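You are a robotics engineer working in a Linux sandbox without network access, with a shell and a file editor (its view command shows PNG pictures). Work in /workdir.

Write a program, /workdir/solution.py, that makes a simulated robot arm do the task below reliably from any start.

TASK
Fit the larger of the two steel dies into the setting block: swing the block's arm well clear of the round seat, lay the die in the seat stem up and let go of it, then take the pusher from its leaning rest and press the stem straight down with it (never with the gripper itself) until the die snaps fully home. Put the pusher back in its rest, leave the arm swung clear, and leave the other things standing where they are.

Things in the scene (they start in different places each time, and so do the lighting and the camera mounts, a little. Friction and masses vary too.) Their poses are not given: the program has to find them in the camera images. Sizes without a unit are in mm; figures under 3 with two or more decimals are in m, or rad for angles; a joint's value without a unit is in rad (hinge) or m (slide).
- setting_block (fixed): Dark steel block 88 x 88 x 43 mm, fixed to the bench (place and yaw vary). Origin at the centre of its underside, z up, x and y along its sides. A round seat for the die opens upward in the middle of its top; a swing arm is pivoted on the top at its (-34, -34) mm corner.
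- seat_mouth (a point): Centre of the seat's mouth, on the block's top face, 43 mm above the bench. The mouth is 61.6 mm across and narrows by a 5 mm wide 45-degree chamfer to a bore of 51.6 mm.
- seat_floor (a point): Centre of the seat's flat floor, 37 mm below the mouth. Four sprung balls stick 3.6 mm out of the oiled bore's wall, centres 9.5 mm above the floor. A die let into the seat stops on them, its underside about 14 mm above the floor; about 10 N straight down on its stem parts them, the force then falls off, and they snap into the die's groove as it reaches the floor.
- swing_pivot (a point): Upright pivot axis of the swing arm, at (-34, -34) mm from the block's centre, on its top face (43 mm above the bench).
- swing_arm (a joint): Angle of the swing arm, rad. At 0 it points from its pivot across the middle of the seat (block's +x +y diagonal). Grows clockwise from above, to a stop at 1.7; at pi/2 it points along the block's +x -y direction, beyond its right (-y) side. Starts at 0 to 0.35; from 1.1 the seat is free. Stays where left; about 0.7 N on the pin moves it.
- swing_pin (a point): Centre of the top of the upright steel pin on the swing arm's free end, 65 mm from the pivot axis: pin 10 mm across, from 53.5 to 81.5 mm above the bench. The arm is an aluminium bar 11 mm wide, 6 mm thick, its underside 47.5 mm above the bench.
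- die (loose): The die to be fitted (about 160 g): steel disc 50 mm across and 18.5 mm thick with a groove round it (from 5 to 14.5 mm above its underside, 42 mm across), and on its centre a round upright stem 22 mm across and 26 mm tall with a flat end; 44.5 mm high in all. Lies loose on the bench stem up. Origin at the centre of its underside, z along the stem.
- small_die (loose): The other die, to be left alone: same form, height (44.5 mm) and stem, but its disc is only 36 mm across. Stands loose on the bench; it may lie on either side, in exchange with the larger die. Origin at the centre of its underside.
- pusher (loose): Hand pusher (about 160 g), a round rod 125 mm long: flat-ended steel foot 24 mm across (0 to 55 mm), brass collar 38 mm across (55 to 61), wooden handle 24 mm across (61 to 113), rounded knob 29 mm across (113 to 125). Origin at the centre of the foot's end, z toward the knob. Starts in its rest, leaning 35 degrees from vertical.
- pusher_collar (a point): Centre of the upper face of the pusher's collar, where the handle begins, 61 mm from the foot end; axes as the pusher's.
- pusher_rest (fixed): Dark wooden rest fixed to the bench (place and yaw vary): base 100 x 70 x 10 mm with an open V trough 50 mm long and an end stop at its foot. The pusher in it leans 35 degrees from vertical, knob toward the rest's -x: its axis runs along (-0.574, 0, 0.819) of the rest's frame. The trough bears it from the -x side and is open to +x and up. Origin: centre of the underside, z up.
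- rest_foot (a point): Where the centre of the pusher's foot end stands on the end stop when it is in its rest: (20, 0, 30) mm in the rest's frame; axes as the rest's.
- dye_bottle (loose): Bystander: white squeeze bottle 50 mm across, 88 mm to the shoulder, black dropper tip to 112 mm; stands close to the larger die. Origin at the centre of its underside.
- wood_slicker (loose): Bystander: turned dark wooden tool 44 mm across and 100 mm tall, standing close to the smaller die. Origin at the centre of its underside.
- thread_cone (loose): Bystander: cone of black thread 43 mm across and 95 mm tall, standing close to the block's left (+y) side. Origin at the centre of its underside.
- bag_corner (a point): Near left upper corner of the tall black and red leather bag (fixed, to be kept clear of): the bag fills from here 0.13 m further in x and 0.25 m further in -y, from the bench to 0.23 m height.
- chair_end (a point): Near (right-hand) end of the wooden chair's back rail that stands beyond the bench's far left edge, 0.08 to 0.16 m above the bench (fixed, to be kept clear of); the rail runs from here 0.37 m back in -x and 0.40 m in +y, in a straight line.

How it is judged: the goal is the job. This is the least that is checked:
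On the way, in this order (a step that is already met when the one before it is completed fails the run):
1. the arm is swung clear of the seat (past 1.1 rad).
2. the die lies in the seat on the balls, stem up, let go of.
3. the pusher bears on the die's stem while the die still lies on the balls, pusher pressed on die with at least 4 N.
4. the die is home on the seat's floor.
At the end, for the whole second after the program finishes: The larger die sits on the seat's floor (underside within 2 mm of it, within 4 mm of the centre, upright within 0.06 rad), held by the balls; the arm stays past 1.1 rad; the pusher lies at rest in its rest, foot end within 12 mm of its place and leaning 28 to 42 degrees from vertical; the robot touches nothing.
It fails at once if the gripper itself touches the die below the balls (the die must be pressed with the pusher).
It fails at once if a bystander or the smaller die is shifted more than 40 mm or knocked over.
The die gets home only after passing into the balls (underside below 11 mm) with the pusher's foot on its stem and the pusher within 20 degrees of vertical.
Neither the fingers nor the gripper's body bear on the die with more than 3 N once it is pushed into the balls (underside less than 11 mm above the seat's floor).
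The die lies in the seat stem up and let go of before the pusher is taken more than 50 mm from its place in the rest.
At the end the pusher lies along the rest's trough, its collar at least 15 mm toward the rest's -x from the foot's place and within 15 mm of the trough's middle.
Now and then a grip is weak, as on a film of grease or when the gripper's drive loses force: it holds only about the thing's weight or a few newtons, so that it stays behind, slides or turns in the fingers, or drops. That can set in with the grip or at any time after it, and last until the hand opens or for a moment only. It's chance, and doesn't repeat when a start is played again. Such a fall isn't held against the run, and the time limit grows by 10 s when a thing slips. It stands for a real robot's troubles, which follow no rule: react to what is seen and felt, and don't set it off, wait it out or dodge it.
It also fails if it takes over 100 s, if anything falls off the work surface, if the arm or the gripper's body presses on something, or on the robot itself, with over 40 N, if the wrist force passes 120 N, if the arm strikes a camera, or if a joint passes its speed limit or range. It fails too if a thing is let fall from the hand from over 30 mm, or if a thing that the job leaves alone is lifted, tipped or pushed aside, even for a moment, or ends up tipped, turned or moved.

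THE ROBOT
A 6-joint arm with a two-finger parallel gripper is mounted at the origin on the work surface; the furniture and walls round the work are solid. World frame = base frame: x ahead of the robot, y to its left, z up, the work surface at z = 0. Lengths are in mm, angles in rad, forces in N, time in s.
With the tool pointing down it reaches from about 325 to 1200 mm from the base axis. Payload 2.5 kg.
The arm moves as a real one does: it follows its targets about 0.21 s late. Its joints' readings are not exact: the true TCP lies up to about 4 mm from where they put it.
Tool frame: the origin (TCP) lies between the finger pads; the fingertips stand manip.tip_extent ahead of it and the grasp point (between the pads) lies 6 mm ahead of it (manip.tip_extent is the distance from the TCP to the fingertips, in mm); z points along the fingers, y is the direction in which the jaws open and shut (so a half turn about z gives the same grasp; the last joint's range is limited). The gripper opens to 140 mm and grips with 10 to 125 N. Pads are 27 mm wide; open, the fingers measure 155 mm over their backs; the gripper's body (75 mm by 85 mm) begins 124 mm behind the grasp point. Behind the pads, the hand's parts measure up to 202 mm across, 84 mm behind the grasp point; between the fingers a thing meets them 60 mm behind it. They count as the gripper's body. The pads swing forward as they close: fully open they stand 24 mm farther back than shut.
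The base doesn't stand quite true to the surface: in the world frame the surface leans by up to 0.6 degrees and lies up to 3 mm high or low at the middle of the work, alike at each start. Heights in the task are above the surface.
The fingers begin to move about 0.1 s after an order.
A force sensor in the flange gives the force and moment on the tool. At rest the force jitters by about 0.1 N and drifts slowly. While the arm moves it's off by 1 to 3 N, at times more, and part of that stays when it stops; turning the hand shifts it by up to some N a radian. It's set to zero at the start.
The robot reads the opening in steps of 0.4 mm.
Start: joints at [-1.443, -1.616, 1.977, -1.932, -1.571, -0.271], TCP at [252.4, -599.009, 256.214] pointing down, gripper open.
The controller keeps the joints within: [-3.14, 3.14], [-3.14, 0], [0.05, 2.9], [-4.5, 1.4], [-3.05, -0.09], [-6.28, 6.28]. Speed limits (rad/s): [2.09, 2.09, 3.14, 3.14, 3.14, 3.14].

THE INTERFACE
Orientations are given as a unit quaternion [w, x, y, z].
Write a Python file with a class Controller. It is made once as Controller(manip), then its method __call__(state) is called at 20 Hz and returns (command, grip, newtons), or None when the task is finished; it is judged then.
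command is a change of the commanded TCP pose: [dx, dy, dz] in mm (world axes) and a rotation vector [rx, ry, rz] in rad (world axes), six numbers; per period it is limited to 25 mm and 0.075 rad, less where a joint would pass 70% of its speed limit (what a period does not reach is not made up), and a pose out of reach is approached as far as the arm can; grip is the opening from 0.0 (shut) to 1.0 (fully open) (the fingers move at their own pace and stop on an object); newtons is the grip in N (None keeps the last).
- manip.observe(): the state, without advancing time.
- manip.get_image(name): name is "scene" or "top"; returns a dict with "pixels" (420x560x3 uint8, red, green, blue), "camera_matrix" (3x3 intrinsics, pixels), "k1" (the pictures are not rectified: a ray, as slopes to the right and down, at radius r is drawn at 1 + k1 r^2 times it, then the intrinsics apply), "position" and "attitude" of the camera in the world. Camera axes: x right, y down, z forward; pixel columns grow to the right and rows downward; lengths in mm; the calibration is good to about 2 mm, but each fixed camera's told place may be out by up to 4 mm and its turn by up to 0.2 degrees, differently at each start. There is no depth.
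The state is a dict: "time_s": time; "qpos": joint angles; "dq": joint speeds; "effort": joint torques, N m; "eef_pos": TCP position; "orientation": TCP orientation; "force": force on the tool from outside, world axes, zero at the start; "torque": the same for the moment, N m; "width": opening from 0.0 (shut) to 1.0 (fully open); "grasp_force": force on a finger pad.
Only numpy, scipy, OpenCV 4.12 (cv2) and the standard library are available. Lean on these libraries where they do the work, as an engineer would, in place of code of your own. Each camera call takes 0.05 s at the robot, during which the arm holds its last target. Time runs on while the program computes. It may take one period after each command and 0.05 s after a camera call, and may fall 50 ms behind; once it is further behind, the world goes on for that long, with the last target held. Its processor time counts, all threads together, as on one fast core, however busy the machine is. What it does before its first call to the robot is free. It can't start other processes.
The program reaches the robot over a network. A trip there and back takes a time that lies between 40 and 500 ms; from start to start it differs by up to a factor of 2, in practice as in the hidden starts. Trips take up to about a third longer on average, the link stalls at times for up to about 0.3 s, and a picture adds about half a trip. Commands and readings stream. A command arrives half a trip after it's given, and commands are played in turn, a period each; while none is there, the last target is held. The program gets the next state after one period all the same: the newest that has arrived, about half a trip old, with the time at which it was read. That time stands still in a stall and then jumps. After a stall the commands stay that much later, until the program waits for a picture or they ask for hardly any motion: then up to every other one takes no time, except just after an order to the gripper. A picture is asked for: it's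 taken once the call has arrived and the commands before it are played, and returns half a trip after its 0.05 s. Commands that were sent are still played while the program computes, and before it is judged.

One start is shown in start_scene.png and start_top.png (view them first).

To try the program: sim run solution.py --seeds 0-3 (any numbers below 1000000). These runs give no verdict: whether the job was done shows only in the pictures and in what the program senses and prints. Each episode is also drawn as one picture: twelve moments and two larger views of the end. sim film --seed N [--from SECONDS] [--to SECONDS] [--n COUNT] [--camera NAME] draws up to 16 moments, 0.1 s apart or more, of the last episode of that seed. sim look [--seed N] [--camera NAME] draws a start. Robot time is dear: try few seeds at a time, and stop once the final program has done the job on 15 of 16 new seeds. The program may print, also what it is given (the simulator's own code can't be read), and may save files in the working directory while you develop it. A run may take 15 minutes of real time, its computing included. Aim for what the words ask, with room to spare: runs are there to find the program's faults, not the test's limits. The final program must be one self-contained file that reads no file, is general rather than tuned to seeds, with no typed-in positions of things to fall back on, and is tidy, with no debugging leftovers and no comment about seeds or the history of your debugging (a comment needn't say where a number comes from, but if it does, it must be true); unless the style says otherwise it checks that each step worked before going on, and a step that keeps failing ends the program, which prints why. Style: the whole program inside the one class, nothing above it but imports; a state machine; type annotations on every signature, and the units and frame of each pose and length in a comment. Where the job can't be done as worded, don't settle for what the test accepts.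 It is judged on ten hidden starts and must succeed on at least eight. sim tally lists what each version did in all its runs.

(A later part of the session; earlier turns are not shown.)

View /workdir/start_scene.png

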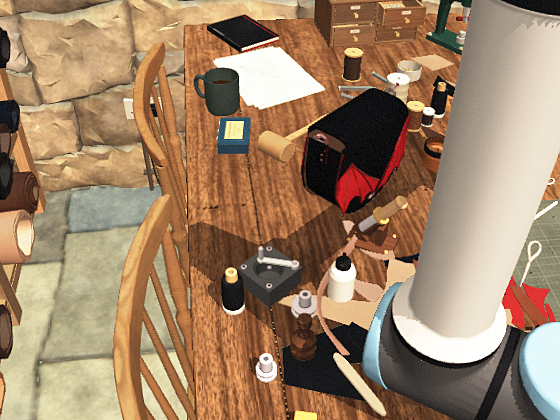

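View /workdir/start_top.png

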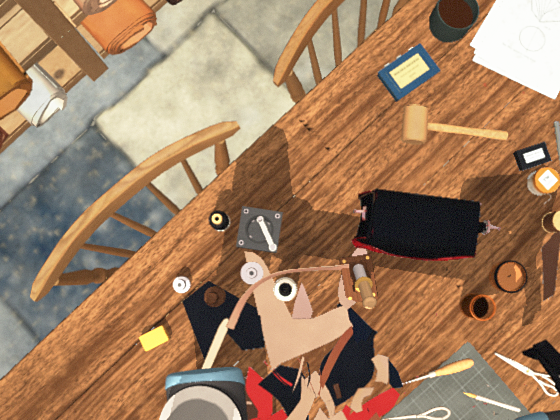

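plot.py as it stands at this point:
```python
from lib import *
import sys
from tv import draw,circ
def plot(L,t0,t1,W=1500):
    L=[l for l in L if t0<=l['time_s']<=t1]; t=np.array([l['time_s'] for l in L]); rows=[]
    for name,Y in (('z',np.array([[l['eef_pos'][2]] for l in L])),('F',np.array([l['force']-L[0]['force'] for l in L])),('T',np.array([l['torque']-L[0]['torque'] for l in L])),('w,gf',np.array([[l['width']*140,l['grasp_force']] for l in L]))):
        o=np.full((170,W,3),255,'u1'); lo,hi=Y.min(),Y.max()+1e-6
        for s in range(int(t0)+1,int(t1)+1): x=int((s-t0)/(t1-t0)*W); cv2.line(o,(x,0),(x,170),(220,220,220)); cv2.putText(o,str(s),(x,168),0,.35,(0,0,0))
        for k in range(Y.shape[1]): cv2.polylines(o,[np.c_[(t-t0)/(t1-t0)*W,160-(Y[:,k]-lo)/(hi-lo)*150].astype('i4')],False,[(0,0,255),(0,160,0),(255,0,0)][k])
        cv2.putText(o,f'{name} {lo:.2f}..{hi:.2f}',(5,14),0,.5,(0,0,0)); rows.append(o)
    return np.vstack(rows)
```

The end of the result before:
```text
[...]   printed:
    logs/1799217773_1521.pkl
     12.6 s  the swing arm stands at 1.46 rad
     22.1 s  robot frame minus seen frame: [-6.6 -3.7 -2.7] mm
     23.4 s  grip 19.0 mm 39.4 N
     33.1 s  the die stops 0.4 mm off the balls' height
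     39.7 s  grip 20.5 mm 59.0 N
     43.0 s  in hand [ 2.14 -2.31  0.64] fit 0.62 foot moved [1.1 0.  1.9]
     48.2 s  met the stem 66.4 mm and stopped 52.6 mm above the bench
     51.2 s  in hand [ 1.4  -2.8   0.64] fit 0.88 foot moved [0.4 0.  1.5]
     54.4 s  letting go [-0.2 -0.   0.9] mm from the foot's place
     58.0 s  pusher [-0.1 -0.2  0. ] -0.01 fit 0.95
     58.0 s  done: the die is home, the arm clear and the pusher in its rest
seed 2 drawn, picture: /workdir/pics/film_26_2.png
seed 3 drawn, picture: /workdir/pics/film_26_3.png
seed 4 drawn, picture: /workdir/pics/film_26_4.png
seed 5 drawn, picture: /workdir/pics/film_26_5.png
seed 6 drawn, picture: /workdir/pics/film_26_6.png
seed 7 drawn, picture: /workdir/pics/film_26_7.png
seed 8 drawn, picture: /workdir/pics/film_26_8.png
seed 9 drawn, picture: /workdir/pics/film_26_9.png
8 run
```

```bash
cd /workdir; cat >> plot.py <<'E'
def held(n,k=3.75):
  L,I=rd(n); row=[]
  for nm,st,im,c in I:
    if nm=='scene' and c['holding']=='pusher':
      im=dict(im); im['position']=im['position']+c['scene_shift']; at=R.from_quat(st['orientation'],scalar_first=True)
      f=st['eef_pos']+at.apply(c['held_foot'])-c['offset']; ax=at.apply([-np.sin(c['held_slant']),0,-np.cos(c['held_slant'])])
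      u=proj(im,f+50*ax).astype(int); off=u-[60,50]; o=cv2.resize(im['pixels'][off[1]:off[1]+100,off[0]:off[0]+120,::-1],None,fx=k,fy=k,interpolation=cv2.INTER_CUBIC)
      for P in (circ(f,12,ax),circ(f+61*ax,19,ax),circ(f+119*ax,14.5,ax)): draw(o,im,P,k,off,(0,255,0))
      row.append(o)
  return row
E
python3 -c "
from plot import *
L,I=rd('logs/1799217657_1456.pkl'); show(L,14.6,17.3,2);print(); show(L,18.6,21,2); show(L,26.7,27.4)
L,I=rd('logs/1799217657_1455.pkl'); show(L,22.5,24)
T=sum([held('logs/'+n+'.pkl') for n in ('1799217657_1457','1799217657_1455','1799217657_1454','1799217745_1504','1799217747_1512','1799217773_1521')],[])
cv2.imwrite('t.png',np.vstack([np.hstack(T[i:i+4]) for i in (0,4,8)]))
"; sim film --seed 5 --from 14 --to 27 --n 12
```

View /workdir/t.png

```text
14.62 [433.35  99.73 111.67] [ -0.47   0.08 -32.79] [ 6.3 -3.1  0.6] [-235 -377   23] 52.0 52.1 0.0 take die
14.72 [433.2   99.75  97.99] [ -0.33   0.05 -23.21] [ 6.3 -2.3  0.8] [-216 -380   25] 52.0 52.1 0.0 take die
14.82 [433.01  99.78  88.83] [ -0.13   0.03 -20.64] [ 5.3 -3.7 -0.1] [-226 -373   28] 52.0 52.1 0.0 take die
14.93 [432.89  99.8   82.19] [ -0.02   0.01 -21.44] [ 5.8 -4.1  0.5] [-264 -366   10] 52.0 52.1 0.0 take die
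15.03 [432.97  99.78  77.02] [ -0.09   0.02 -22.86] [ 5.9 -2.6  1.2] [-243 -371   24] 52.0 52.1 0.0 take die
15.12 [433.01  99.78  71.59] [ -0.13   0.03 -21.53] [ 5.  -3.1  0.4] [-254 -329    1] 52.0 52.1 0.0 take die
15.22 [432.99  99.79  64.41] [ -0.11   0.02 -14.93] [ 4.9 -3.6  1. ] [-241 -355   18] 52.0 52.1 0.0 take die
15.26 [432.96  99.8   62.2 ] [ -0.09   0.01 -12.73] [ 5.1 -2.8  0.1] [-181 -373   43] 52.0 52.1 0.0 take die
15.43 [432.82  99.8   53.57] [ 0.06  0.   -4.1 ] [ 6.3 -3.2 -0.1] [-224 -369   14] 52.0 52.1 0.0 take die
15.52 [432.8   99.82  51.38] [ 0.07 -0.01 -1.9 ] [ 5.  -3.4  0. ] [-232 -362   14] 52.0 52.1 0.0 take die
15.62 [432.82  99.83  50.18] [ 0.06 -0.02 -0.71] [ 5.4 -3.5  0.5] [-221 -360   22] 52.0 52.1 0.0 take die
15.72 [432.86  99.81  49.79] [ 0.02 -0.01 -0.31] [ 5.6 -3.2  0.6] [-227 -358   19] 52.0 52.1 0.0 take die
15.82 [432.86  99.8   49.59] [-0.6   1.7  -0.12] [ 5.6 -3.5  0.5] [-216 -361   25] 52.0 52.1 0.0 take die
15.93 [432.85  99.81  49.51] [-1.21  3.37 -0.04] [ 5.5 -3.1  0.8] [-227 -361   15] 52.0 52.1 0.0 take die
16.02 [432.73 100.14  49.48] [-1.71  4.74 -0.  ] [ 5.5 -3.8  0.4] [-235 -366   13] 52.0 52.1 0.0 take die
16.11 [432.46 100.92  49.47] [-2.06  5.65 -0.  ] [ 5.5 -3.2  0.3] [-225 -345   20] 52.0 52.1 0.0 take die
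16.23 [431.87 102.5   49.47] [-2.09  5.76  0.01] [ 6.  -3.9 -0.1] [-239 -375   11] 52.0 52.1 0.0 take die
16.32 [431.37 103.92  49.47] [-2.21  6.02 -0.  ] [ 5.8 -4.   0.1] [-244 -365    7] 52.0 52.1 0.0 take die
16.42 [430.76 105.56  49.47] [-2.22  6.08  0.01] [ 5.7 -4.1  0.3] [-246 -362    1] 52.0 52.1 0.0 take die
16.52 [430.12 107.35  49.48] [-2.19  5.98 -0.  ] [ 6.1 -3.9  0.4] [-278 -381    0] 52.0 52.1 0.0 take die
16.62 [429.5  109.03  49.47] [-2.19  5.99  0.  ] [ 6.  -3.1  0.3] [-222 -386   26] 52.0 52.1 0.0 take die
16.72 [428.93 110.58  49.46] [-2.24  6.13  0.01] [ 5.6 -3.4  0. ] [-229 -353   10] 52.0 52.1 0.0 take die
16.82 [428.26 112.41  49.47] [-2.18  5.99  0.01] [ 5.  -4.1  0.6] [-284 -322  -28] 52.0 52.1 0.0 take die
16.92 [427.71 113.94  49.48] [-1.64  4.46 -0.  ] [ 5.8 -4.1  0.2] [-339 -426   12] 52.0 52.1 0.2 take die
17.02 [427.03 115.78  49.48] [-0.96  2.62 -0.  ] [ 5.4 -4.2  0.7] [-370 -396  -13] 52.0 52.1 0.2 take die
17.12 [426.54 117.14  49.49] [-0.47  1.26 -0.01] [ 6.  -4.5  0.8] [-374 -385   -8] 52.0 52.1 0.2 take die
17.21 [426.31 117.77  49.49] [-0.24  0.63 -0.02] [ 6.  -3.6 -0.1] [-322 -412   22] 52.0 52.1 0.2 take die

18.62 [431.24 104.29  49.47] [ 0. -0.  0.] [ 3.2 -0.4  0.1] [ -69 -243  -32] 52.0 52.1 0.0 take die
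18.73 [431.2  104.31  49.45] [ 0.04 -0.02  0.02] [ 3.9 -0.8  0.1] [ -43 -240  -32] 52.0 52.1 0.0 take die
18.82 [431.21 104.29  49.46] [ 0.02 -0.01  0.02] [3.2 0.3 0.5] [ -11 -221  -44] 52.0 52.1 0.0 take die
18.92 [431.23 104.3   49.48] [ 0.   -0.01 -0.01] [ 2.1  0.4 -0. ] [ -22 -147  -40] 52.0 52.1 0.0 take die
19.02 [431.23 104.28  49.47] [0.01 0.   0.01] [ 2.   0.3 -0. ] [ -24 -121  -53] 52.0 52.1 0.0 take die
19.12 [431.24 104.29  49.48] [-0.    0.   -0.01] [ 1.7  0.4 -0.6] [  23 -115  -29] 52.0 52.1 0.0 take die
19.21 [431.23 104.3   49.47] [ 0.01 -0.01 -0.  ] [ 1.5  0.4 -0.2] [ 18 -94 -19] 52.0 52.1 0.0 take die
19.31 [431.23 104.29  49.48] [ 0.01  0.   -0.  ] [ 1.5 -0.   0.2] [ -4 -81 -30] 52.0 52.1 0.0 take die
19.42 [431.23 104.29  49.47] [ 0.01 -0.01  0.  ] [ 0.8 -0.4  0.9] [-27 -66 -27] 52.0 52.1 0.0 take die
19.51 [431.22 104.3   49.48] [ 0.01 -0.02 -0.  ] [ 0.3 -0.1 -0.5] [-15 -51 -25] 52.0 52.1 0.0 take die
19.62 [431.22 104.29  49.46] [ 0.01 -0.01  0.01] [ 0.6  0.7 -0.2] [  9 -66 -26] 52.0 52.1 0.0 take die
19.73 [431.21 104.3   49.46] [ 0.02 -0.01  0.01] [0.8 0.4 0.4] [ 17 -74 -25] 52.0 52.1 0.0 take die
19.82 [431.21 104.3   49.46] [ 0.03 -0.02  0.01] [0.9 0.  0.3] [  6 -56 -15] 52.0 52.1 0.0 take die
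19.93 [431.22 104.29  49.46] [1.71 0.61 0.02] [0.7 0.1 0.3] [ -8 -49 -12] 52.0 52.1 0.0 take die
20.02 [431.21 104.3   49.45] [3.41 1.23 0.02] [ 0.8 -0.5  0.3] [ -5 -51 -18] 52.0 52.1 0.0 take die
20.12 [431.53 104.44  49.45] [4.78 1.7  0.02] [0.1 0.1 0.2] [  0 -29 -16] 52.0 52.1 0.0 take die
20.23 [432.53 104.79  49.47] [5.47 1.97 0.01] [ 0.3 -0.2  0.3] [-14 -13  -8] 52.0 52.1 0.0 take die
20.32 [433.88 105.28  49.45] [4.97 1.79 0.03] [ 0.5 -0.3 -0. ] [-22   6   2] 52.0 52.1 0.0 take die
20.43 [435.46 105.85  49.47] [3.38 1.22 0.  ] [-0.1 -0.6  0. ] [-46  -9 -14] 52.0 52.1 0.0 take die
20.52 [436.92 106.35  49.49] [ 1.92  0.72 -0.01] [ 0.9  0.4 -0.2] [-29 -47 -21] 52.0 52.1 0.0 take die
20.61 [437.91 106.72  49.49] [ 0.93  0.35 -0.01] [ 0.8 -0.   0.1] [-51 -42 -25] 52.0 52.1 0.0 take die
20.73 [438.49 106.94  49.46] [-0.69 -0.25  0.01] [-0.1 -1.2  0.4] [-46 -33 -24] 52.0 52.1 0.0 take die
20.82 [438.69 107.03  49.47] [-6.9  -2.54  0.01] [-0.1 -0.6  0.1] [-52 -28 -29] 52.0 52.1 0.0 take die
20.92 [438.72 106.99  49.47] [-12.94  -4.7    0.  ] [ 0.3 -0.5  0.3] [-47 -46 -19] 52.0 52.1 0.0 take die
26.72 [565.93 -78.94  93.05] [ 0.11 -0.06 -2.  ] [ 0.7 -0.2 -0.8] [  3 -53 -11] 0.0 19.0 39.0 seat die
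26.77 [565.91 -78.94  92.68] [ 0.13 -0.06 -2.  ] [ 0.2  0.  -0.8] [  1 -40 -13] 0.0 19.0 39.0 seat die
26.82 [565.91 -78.95  92.39] [ 0.12 -0.05 -2.  ] [ 0.1 -0.3 -0.6] [  8 -41  -5] 0.0 19.0 39.0 seat die
26.87 [565.93 -78.94  92.15] [ 0.11 -0.06  0.3 ] [0.5 0.7 2.7] [200  64   0] 0.0 19.0 39.3 seat die
26.92 [566.1  -79.    92.02] [-0.15  0.59  0.68] [-1.   1.3  6.6] [309 586 -20] 0.0 19.0 39.6 giving way to 
26.98 [566.29 -79.12  91.94] [-0.45  1.31  1.01] [-1.9  1.2 11. ] [379 921 -33] 0.0 19.0 40.0 giving way to 
27.02 [566.48 -79.22  91.87] [-0.64  1.4   1.09] [-1.9  1.4 14. ] [ 448 1150  -37] 0.0 19.0 40.3 giving way to 
27.07 [566.58 -79.27  91.9 ] [-0.73  1.46  1.06] [-1.4  0.9 11.4] [ 316 1007  -54] 0.0 19.0 40.1 giving way to 
27.12 [566.48 -79.17  91.99] [-0.63  1.35  0.96] [-0.9 -0.7  6.6] [-243  524  -48] 0.0 19.0 39.7 giving way to 
27.17 [566.31 -78.97  92.15] [-0.46  1.15  0.8 ] [ 0.8 -0.8  0.8] [-199  -94  -27] 0.0 19.0 39.2 giving way to 
27.23 [566.01 -78.54  92.23] [-0.16  0.73  0.72] [ 0.6  0.  -0.9] [-22  -2 -20] 0.0 19.0 39.0 giving way to 
27.27 [565.87 -78.28  92.36] [-0.03  0.47  0.59] [ 0.  -0.1 -1.4] [-29  -7 -13] 0.0 19.0 39.0 giving way to 
27.32 [565.82 -78.13  92.47] [0.03 0.32 0.48] [ 0.2 -0.2 -1.1] [-29 -34 -20] 0.0 19.0 39.0 giving way to 
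27.37 [565.76 -78.    92.59] [0.08 0.19 0.36] [ 0.2 -0.4 -1.5] [-22 -26 -15] 0.0 19.0 39.0 giving way to 
22.54 [432.51 110.46  49.03] [ 0.01 -0.01 -0.01] [-1.4  1.  -0.3] [-5  0  1] 0.0 25.1 0.0 robot frame mi
22.59 [432.52 110.46  49.03] [ 0.01 -0.01 -0.01] [-1.1  0.8 -0.1] [-2 15 -1] 0.0 23.2 0.0 robot frame mi
22.64 [432.51 110.43  49.02] [ 0.02  0.02 -0.  ] [-2.3  0.2  4.2] [-142  360    2] 0.0 21.3 7.5 robot frame mi
22.69 [432.62 110.43  49.11] [-0.09  0.01 -0.09] [-4.4  1.  10.2] [ 78 960   0] 0.0 19.8 27.8 robot frame mi
22.74 [432.79 110.41  49.24] [-0.26  0.04 -0.23] [-1.6  1.   4.2] [ 23 267  12] 0.0 19.4 39.4 robot frame mi
22.78 [432.78 110.42  49.23] [-0.25  0.03 -0.21] [-1.8  0.9  4. ] [ 38 263   8] 0.0 19.4 39.4 robot frame mi
22.84 [432.76 110.41  49.22] [-0.24  0.04 -0.2 ] [-0.5  0.8  1.3] [  -5 -201   -2] 0.0 19.4 39.3 robot frame mi
22.89 [432.75 110.42  49.21] [-0.23  0.03  0.67] [-1.2  1.1  2.3] [ 23 -65   0] 0.0 19.4 39.3 grip 19.4 mm 3
22.94 [432.6  110.43  49.09] [-0.07  0.02  3.08] [-0.9  1.   0.5] [  3 -58   8] 0.0 21.3 7.9 grip 19.4 mm 3
22.99 [432.57 110.44  49.08] [-0.04  0.01  6.42] [-0.8  1.  -0.1] [ -1 -84  11] 0.0 21.7 5.9 grip 19.4 mm 3
23.03 [432.56 110.44  49.05] [-0.04  0.01 10.39] [-0.9  0.8 -0.1] [ -2 -84  -1] 0.0 21.7 5.5 grip 19.4 mm 3
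23.07 [432.58 110.44  49.09] [-0.06  0.01 14.51] [-0.7  1.2 -0.4] [  4 -90  -5] 0.0 21.7 5.4 grip 19.4 mm 3
23.13 [432.51 110.45  49.14] [ 0.01 -0.   18.39] [-0.9  1.  -1.3] [ 42 -66  -7] 0.0 21.7 5.4 grip 19.4 mm 3
23.19 [432.43 110.46  49.69] [ 0.09 -0.01 21.18] [-0.8  1.4 -1.7] [ 80 -30   0] 0.0 21.7 5.3 grip 19.4 mm 3
23.23 [432.39 110.48  50.58] [ 0.13 -0.03 22.58] [-0.7  1.6 -1.3] [ 84 -26  -6] 0.0 21.7 5.2 grip 19.4 mm 3
23.28 [432.34 110.48  52.29] [ 0.18 -0.03 21.73] [-0.6  0.6 -1.9] [60 -9 -5] 0.0 21.7 4.9 grip 19.4 mm 3
23.34 [432.37 110.48  55.18] [ 0.16 -0.03 20.18] [-0.7 -0.6 -1.5] [-44  34   0] 0.0 21.7 4.4 seat die
23.39 [432.4  110.45  58.18] [ 0.13 -0.   20.94] [-1.2  0.  -1.4] [-78  66  -9] 0.0 21.7 3.8 seat die
23.44 [432.47 110.44  61.44] [ 0.06  0.01 23.5 ] [-0.9  0.6 -1.4] [-85  59   1] 0.0 21.3 3.3 seat die
23.48 [432.53 110.44  64.12] [-0.01  0.01 28.32] [-1.3  1.  -1.3] [-81  50   3] 0.0 20.9 4.8 seat die
23.54 [432.6  110.43  67.42] [-0.08  0.02 33.82] [-1.   0.4 -0.7] [10 11 -5] 0.0 16.0 0.1 seat die
23.58 [432.65 110.41  69.45] [-0.12  0.03 33.16] [-1.4  0.1 -1.3] [-10  13   0] 0.0 1.9 0.0 look
23.62 [432.61 110.44  71.37] [-0.09  0.01 35.15] [-0.5  0.8 -1.2] [ 6  5 -1] 0.0 0.0 0.0 look
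23.68 [432.49 110.44  74.57] [ 0.04  0.01 38.1 ] [-1.6  0.3 -1.6] [-12  37  -8] 0.0 0.0 0.0 look
23.74 [432.45 110.45  79.06] [ 0.08  0.   41.7 ] [-1.6  0.8 -1.8] [-15  32  -1] 0.0 0.0 0.0 look
23.79 [432.47 110.44  84.09] [ 0.05  0.01 46.41] [-1.4  0.8 -1.5] [-11  31  -5] 0.0 0.0 0.0 look
23.84 [432.69 110.43  89.35] [-0.16  0.02 52.22] [-1.5  1.5 -0.5] [-14  21   5] 0.0 0.0 0.0 look
23.88 [432.77 110.41  93.39] [-0.24  0.04 60.31] [-1.1  1.2 -0.4] [-4 12  0] 0.0 0.0 0.0 look
23.94 [432.74 110.41  98.98] [-0.21  0.04 67.6 ] [-1.1  1.6 -0.7] [ 0 22 -5] 0.0 0.0 0.0 look
23.99 [432.65 110.43 104.29] [-0.12  0.02 75.6 ] [-1.7 -0.1 -1.5] [-15   3   0] 0.0 0.0 0.0 look
picture: /workdir/pics/part_1_5.png
```

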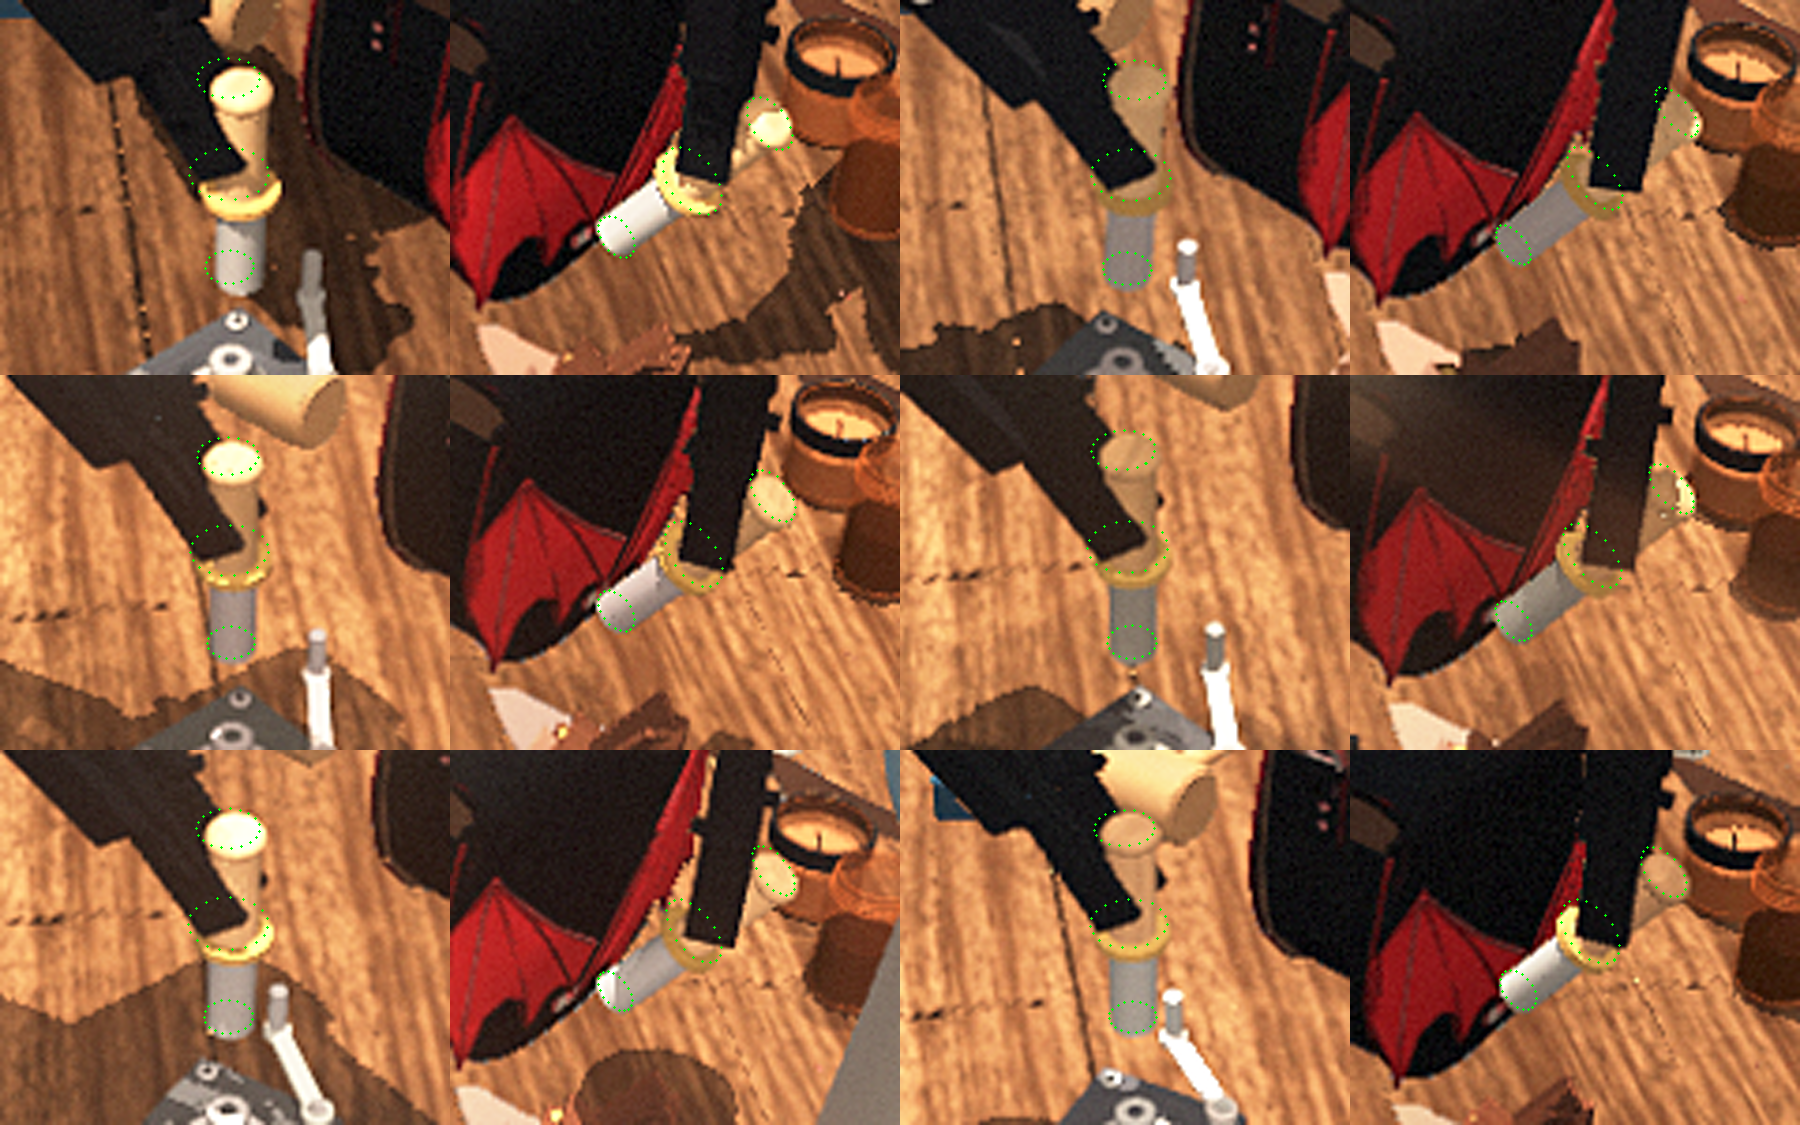

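```bash
cd /workdir; python3 -c "
from plot import *
L,I=rd('logs/1799217657_1457.pkl'); show(L,38.6,43,3); show(L,53.8,55.6,2)
cv2.imwrite('t.png',plot(L,37,57))
"; sim film --seed 2 --from 38.5 --to 42.5 --n 8
```

View /workdir/t.png

```text
38.62 [ 392.33 -287.51  109.58] [ 0.02  0.02 -0.04] [-0.6  2.8  0.3] [-39  -2 -14] 38.0 50.2 0.0 take pusher
38.77 [ 392.33 -287.51  109.55] [ 0.02  0.02 -0.02] [-0.8  3.1  0.6] [-49 -11   1] 32.0 44.1 0.0 take pusher
38.92 [ 392.33 -287.5   109.54] [ 0.02  0.   -0.  ] [-0.9  3.1  0.4] [-30   5  -1] 26.0 38.0 0.0 take pusher
39.07 [ 392.33 -287.5   109.55] [ 0.02  0.01 -0.02] [-0.6  3.3  0.2] [-37  -1   1] 0.0 32.3 0.0 take pusher
39.22 [ 392.33 -287.51  109.55] [ 0.03  0.02 -0.01] [-1.1  3.1  0.4] [-35  -6 -12] 0.0 26.2 0.0 take pusher
39.37 [ 392.33 -287.61  109.75] [ 0.03  0.12 -0.22] [-4.5  6.9 10.6] [1644 1432  105] 0.0 20.5 58.8 take pusher
39.51 [ 392.34 -287.59  109.77] [0.02 0.1  0.6 ] [-4.2  6.1  9.4] [1393 1373   87] 0.0 20.5 58.8 grip 20.5 mm 5
39.67 [ 392.35 -287.59  109.79] [ 0.   0.1 10.3] [-4.7  6.   9.3] [1401 1359   89] 0.0 20.5 58.8 grip 20.5 mm 5
39.82 [ 392.3  -287.4   110.05] [ 0.05 -0.09 23.01] [-0.2  4.  -1.7] [ 140 -171    2] 0.0 20.5 58.5 grip 20.5 mm 5
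39.97 [ 392.21 -287.3   114.78] [ 0.14 -0.2  24.76] [-1.1  3.1 -2.1] [ 14 -72  -7] 0.0 22.8 17.2 grip 20.5 mm 5
40.11 [ 392.28 -287.41  124.26] [ 0.07 -0.08 26.21] [-0.8  3.4 -2.6] [-16  12  -7] 0.0 19.8 62.7 press
40.25 [ 392.35 -287.53  133.43] [-0.    0.04 41.11] [ 0.   3.  -1.7] [-28   4  -5] 0.0 19.8 62.7 press
40.38 [ 392.24 -287.36  140.44] [ 0.11 -0.13 58.16] [-0.4  3.4 -3.6] [-17  16   1] 0.0 19.8 62.7 press
40.57 [ 392.29 -287.46  159.9 ] [ 0.06 -0.03 49.64] [-1.2  3.  -2.9] [-31   2  -7] 0.0 19.8 62.7 press
40.71 [ 392.47 -287.71  180.99] [ 1.58 11.28 29.39] [-0.6  3.  -1.3] [-23   6 -20] 0.0 19.8 62.7 press
40.87 [ 392.59 -287.67  199.84] [ 7.21 39.24 12.69] [-0.2  2.7 -1.2] [-91  18  -4] 0.0 19.8 62.7 press
41.02 [ 393.33 -281.73  207.4 ] [17.92 69.55  7.81] [-1.2  1.9 -2.2] [-208   71    3] 0.0 19.8 62.8 press
41.16 [ 396.48 -265.55  210.18] [33.2  89.56  7.57] [-1.6  2.3 -2. ] [-173    1    2] 0.0 19.8 62.8 press
41.31 [ 404.41 -236.58  212.69] [50.5  90.57  6.92] [-2.   1.9 -1.5] [ -70 -179    0] 0.0 19.8 62.8 press
41.46 [ 418.01 -202.48  215.33] [66.8  77.06  5.24] [-1.   2.5 -3.4] [  77 -410  -12] 0.0 19.8 62.8 press
41.61 [ 437.93 -170.07  217.95] [77.29 55.8   2.77] [-1.   3.  -2.1] [ 207 -696  -26] 0.0 19.8 62.8 press
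41.77 [ 465.17 -142.8   220.18] [75.32 32.7   0.24] [-2.2  3.7 -3.6] [  284 -1018   -56] 0.0 19.8 62.8 press
41.92 [ 494.21 -125.42  221.25] [60.07 16.08 -1.11] [ 0.1  4.4 -2.2] [  336 -1324   -51] 0.0 19.8 62.8 press
42.06 [ 520.44 -116.11  221.26] [34.85  6.79 -1.15] [-0.7  3.9 -2.8] [  344 -1594   -36] 0.0 19.8 62.8 press
42.22 [ 542.27 -111.47  220.58] [13.02  2.15 -0.47] [ 1.1  3.4 -2.8] [  348 -1812   -10] 0.0 19.8 62.8 press
42.38 [ 551.79 -109.87  220.1 ] [3.51 0.55 0.02] [ 0.4  2.9 -3.1] [  349 -1759     7] 0.0 19.8 62.9 press
42.52 [ 554.24 -109.46  220.  ] [1.05 0.14 0.12] [-0.2  2.8 -2.8] [  331 -1721    -9] 0.0 19.8 62.9 press
53.83 [ 393.41 -287.12  124.72] [ 0.61 -0.02 -2.43] [-0.9  3.7 -1.7] [-27 -29  -5] 0.0 19.8 62.8 in hand [ 4.03
53.92 [ 393.54 -287.11  124.22] [ 0.59 -0.01 -2.43] [-0.7  3.3 -1.1] [-48 -29 -10] 0.0 19.8 62.8 in hand [ 4.03
54.03 [ 393.67 -287.07  123.31] [ 0.64 -0.01 -2.42] [-1.   3.3 -1.3] [-32 -37  -5] 0.0 19.8 62.8 in hand [ 4.03
54.12 [ 393.8  -287.05  122.73] [ 0.63 -0.01 -2.43] [-1.   2.8 -1.3] [-29 -38 -15] 0.0 19.8 62.8 in hand [ 4.03
54.23 [ 393.93 -287.02  122.15] [ 0.62 -0.01 -2.43] [-1.   3.1 -1.5] [-32 -35  -3] 0.0 19.8 62.8 in hand [ 4.03
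54.33 [ 394.07 -287.01  121.51] [ 0.61  0.   -2.43] [-0.9  2.9 -1.3] [-22 -28 -10] 0.0 19.8 62.8 in hand [ 4.03
54.43 [ 394.21 -286.97  120.77] [ 0.61 -0.   -2.43] [-0.3  3.1 -1.6] [-33 -17  -2] 0.0 19.8 62.8 in hand [ 4.03
54.52 [ 394.32 -286.93  120.19] [ 0.63 -0.02 -2.43] [-1.   3.3 -1.4] [-21 -26  -3] 0.0 19.8 62.8 in hand [ 4.03
54.62 [ 394.43 -286.92  119.63] [ 0.63 -0.   -2.43] [-0.5  2.9 -1.2] [-34 -29  -8] 0.0 19.8 62.8 in hand [ 4.03
54.73 [ 394.59 -286.88  118.91] [ 0.62 -0.01 -2.43] [-1.2  2.9 -1.6] [-34 -31 -11] 0.0 19.8 62.8 in hand [ 4.03
54.83 [ 394.71 -286.87  118.25] [ 0.5  -0.02 -1.79] [-1.4  3.3 -1.4] [-27 -29 -13] 48.0 19.8 62.8 letting go [-0
54.92 [ 394.83 -286.81  117.6 ] [ 0.38 -0.08 -1.14] [-1.3  2.9 -1.6] [-27 -27  -7] 48.0 19.8 62.8 letting go [-0
55.02 [ 394.98 -286.82  117.03] [ 0.24 -0.07 -0.57] [-1.   3.4 -1.2] [-34 -35 -17] 48.0 19.8 62.8 letting go [-0
55.12 [ 395.06 -286.8   116.66] [ 0.15 -0.09 -0.2 ] [-1.4  3.1  0.5] [-29 -40 -20] 48.0 29.6 0.0 letting go [-0
55.23 [ 395.17 -286.89  116.6 ] [0.04 0.   1.12] [-0.9  3.1  0.5] [-41 -51 -13] 48.0 47.9 0.0 letting go [-0
55.32 [ 395.18 -286.91  116.54] [0.03 0.01 9.65] [-1.4  3.1  0.4] [-25 -40 -14] 48.0 47.9 0.0 letting go [-0
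55.42 [ 395.19 -286.9   116.51] [ 0.02  0.   22.46] [-1.   3.2  0.7] [-28 -43  -7] 48.0 47.9 0.0 letting go [-0
55.52 [ 395.12 -286.81  117.1 ] [ 0.09 -0.09 34.64] [-0.7  3.  -0.5] [-28 -38  -9] 48.0 47.9 0.0 letting go [-0
picture: /workdir/pics/part_2_2.png
```

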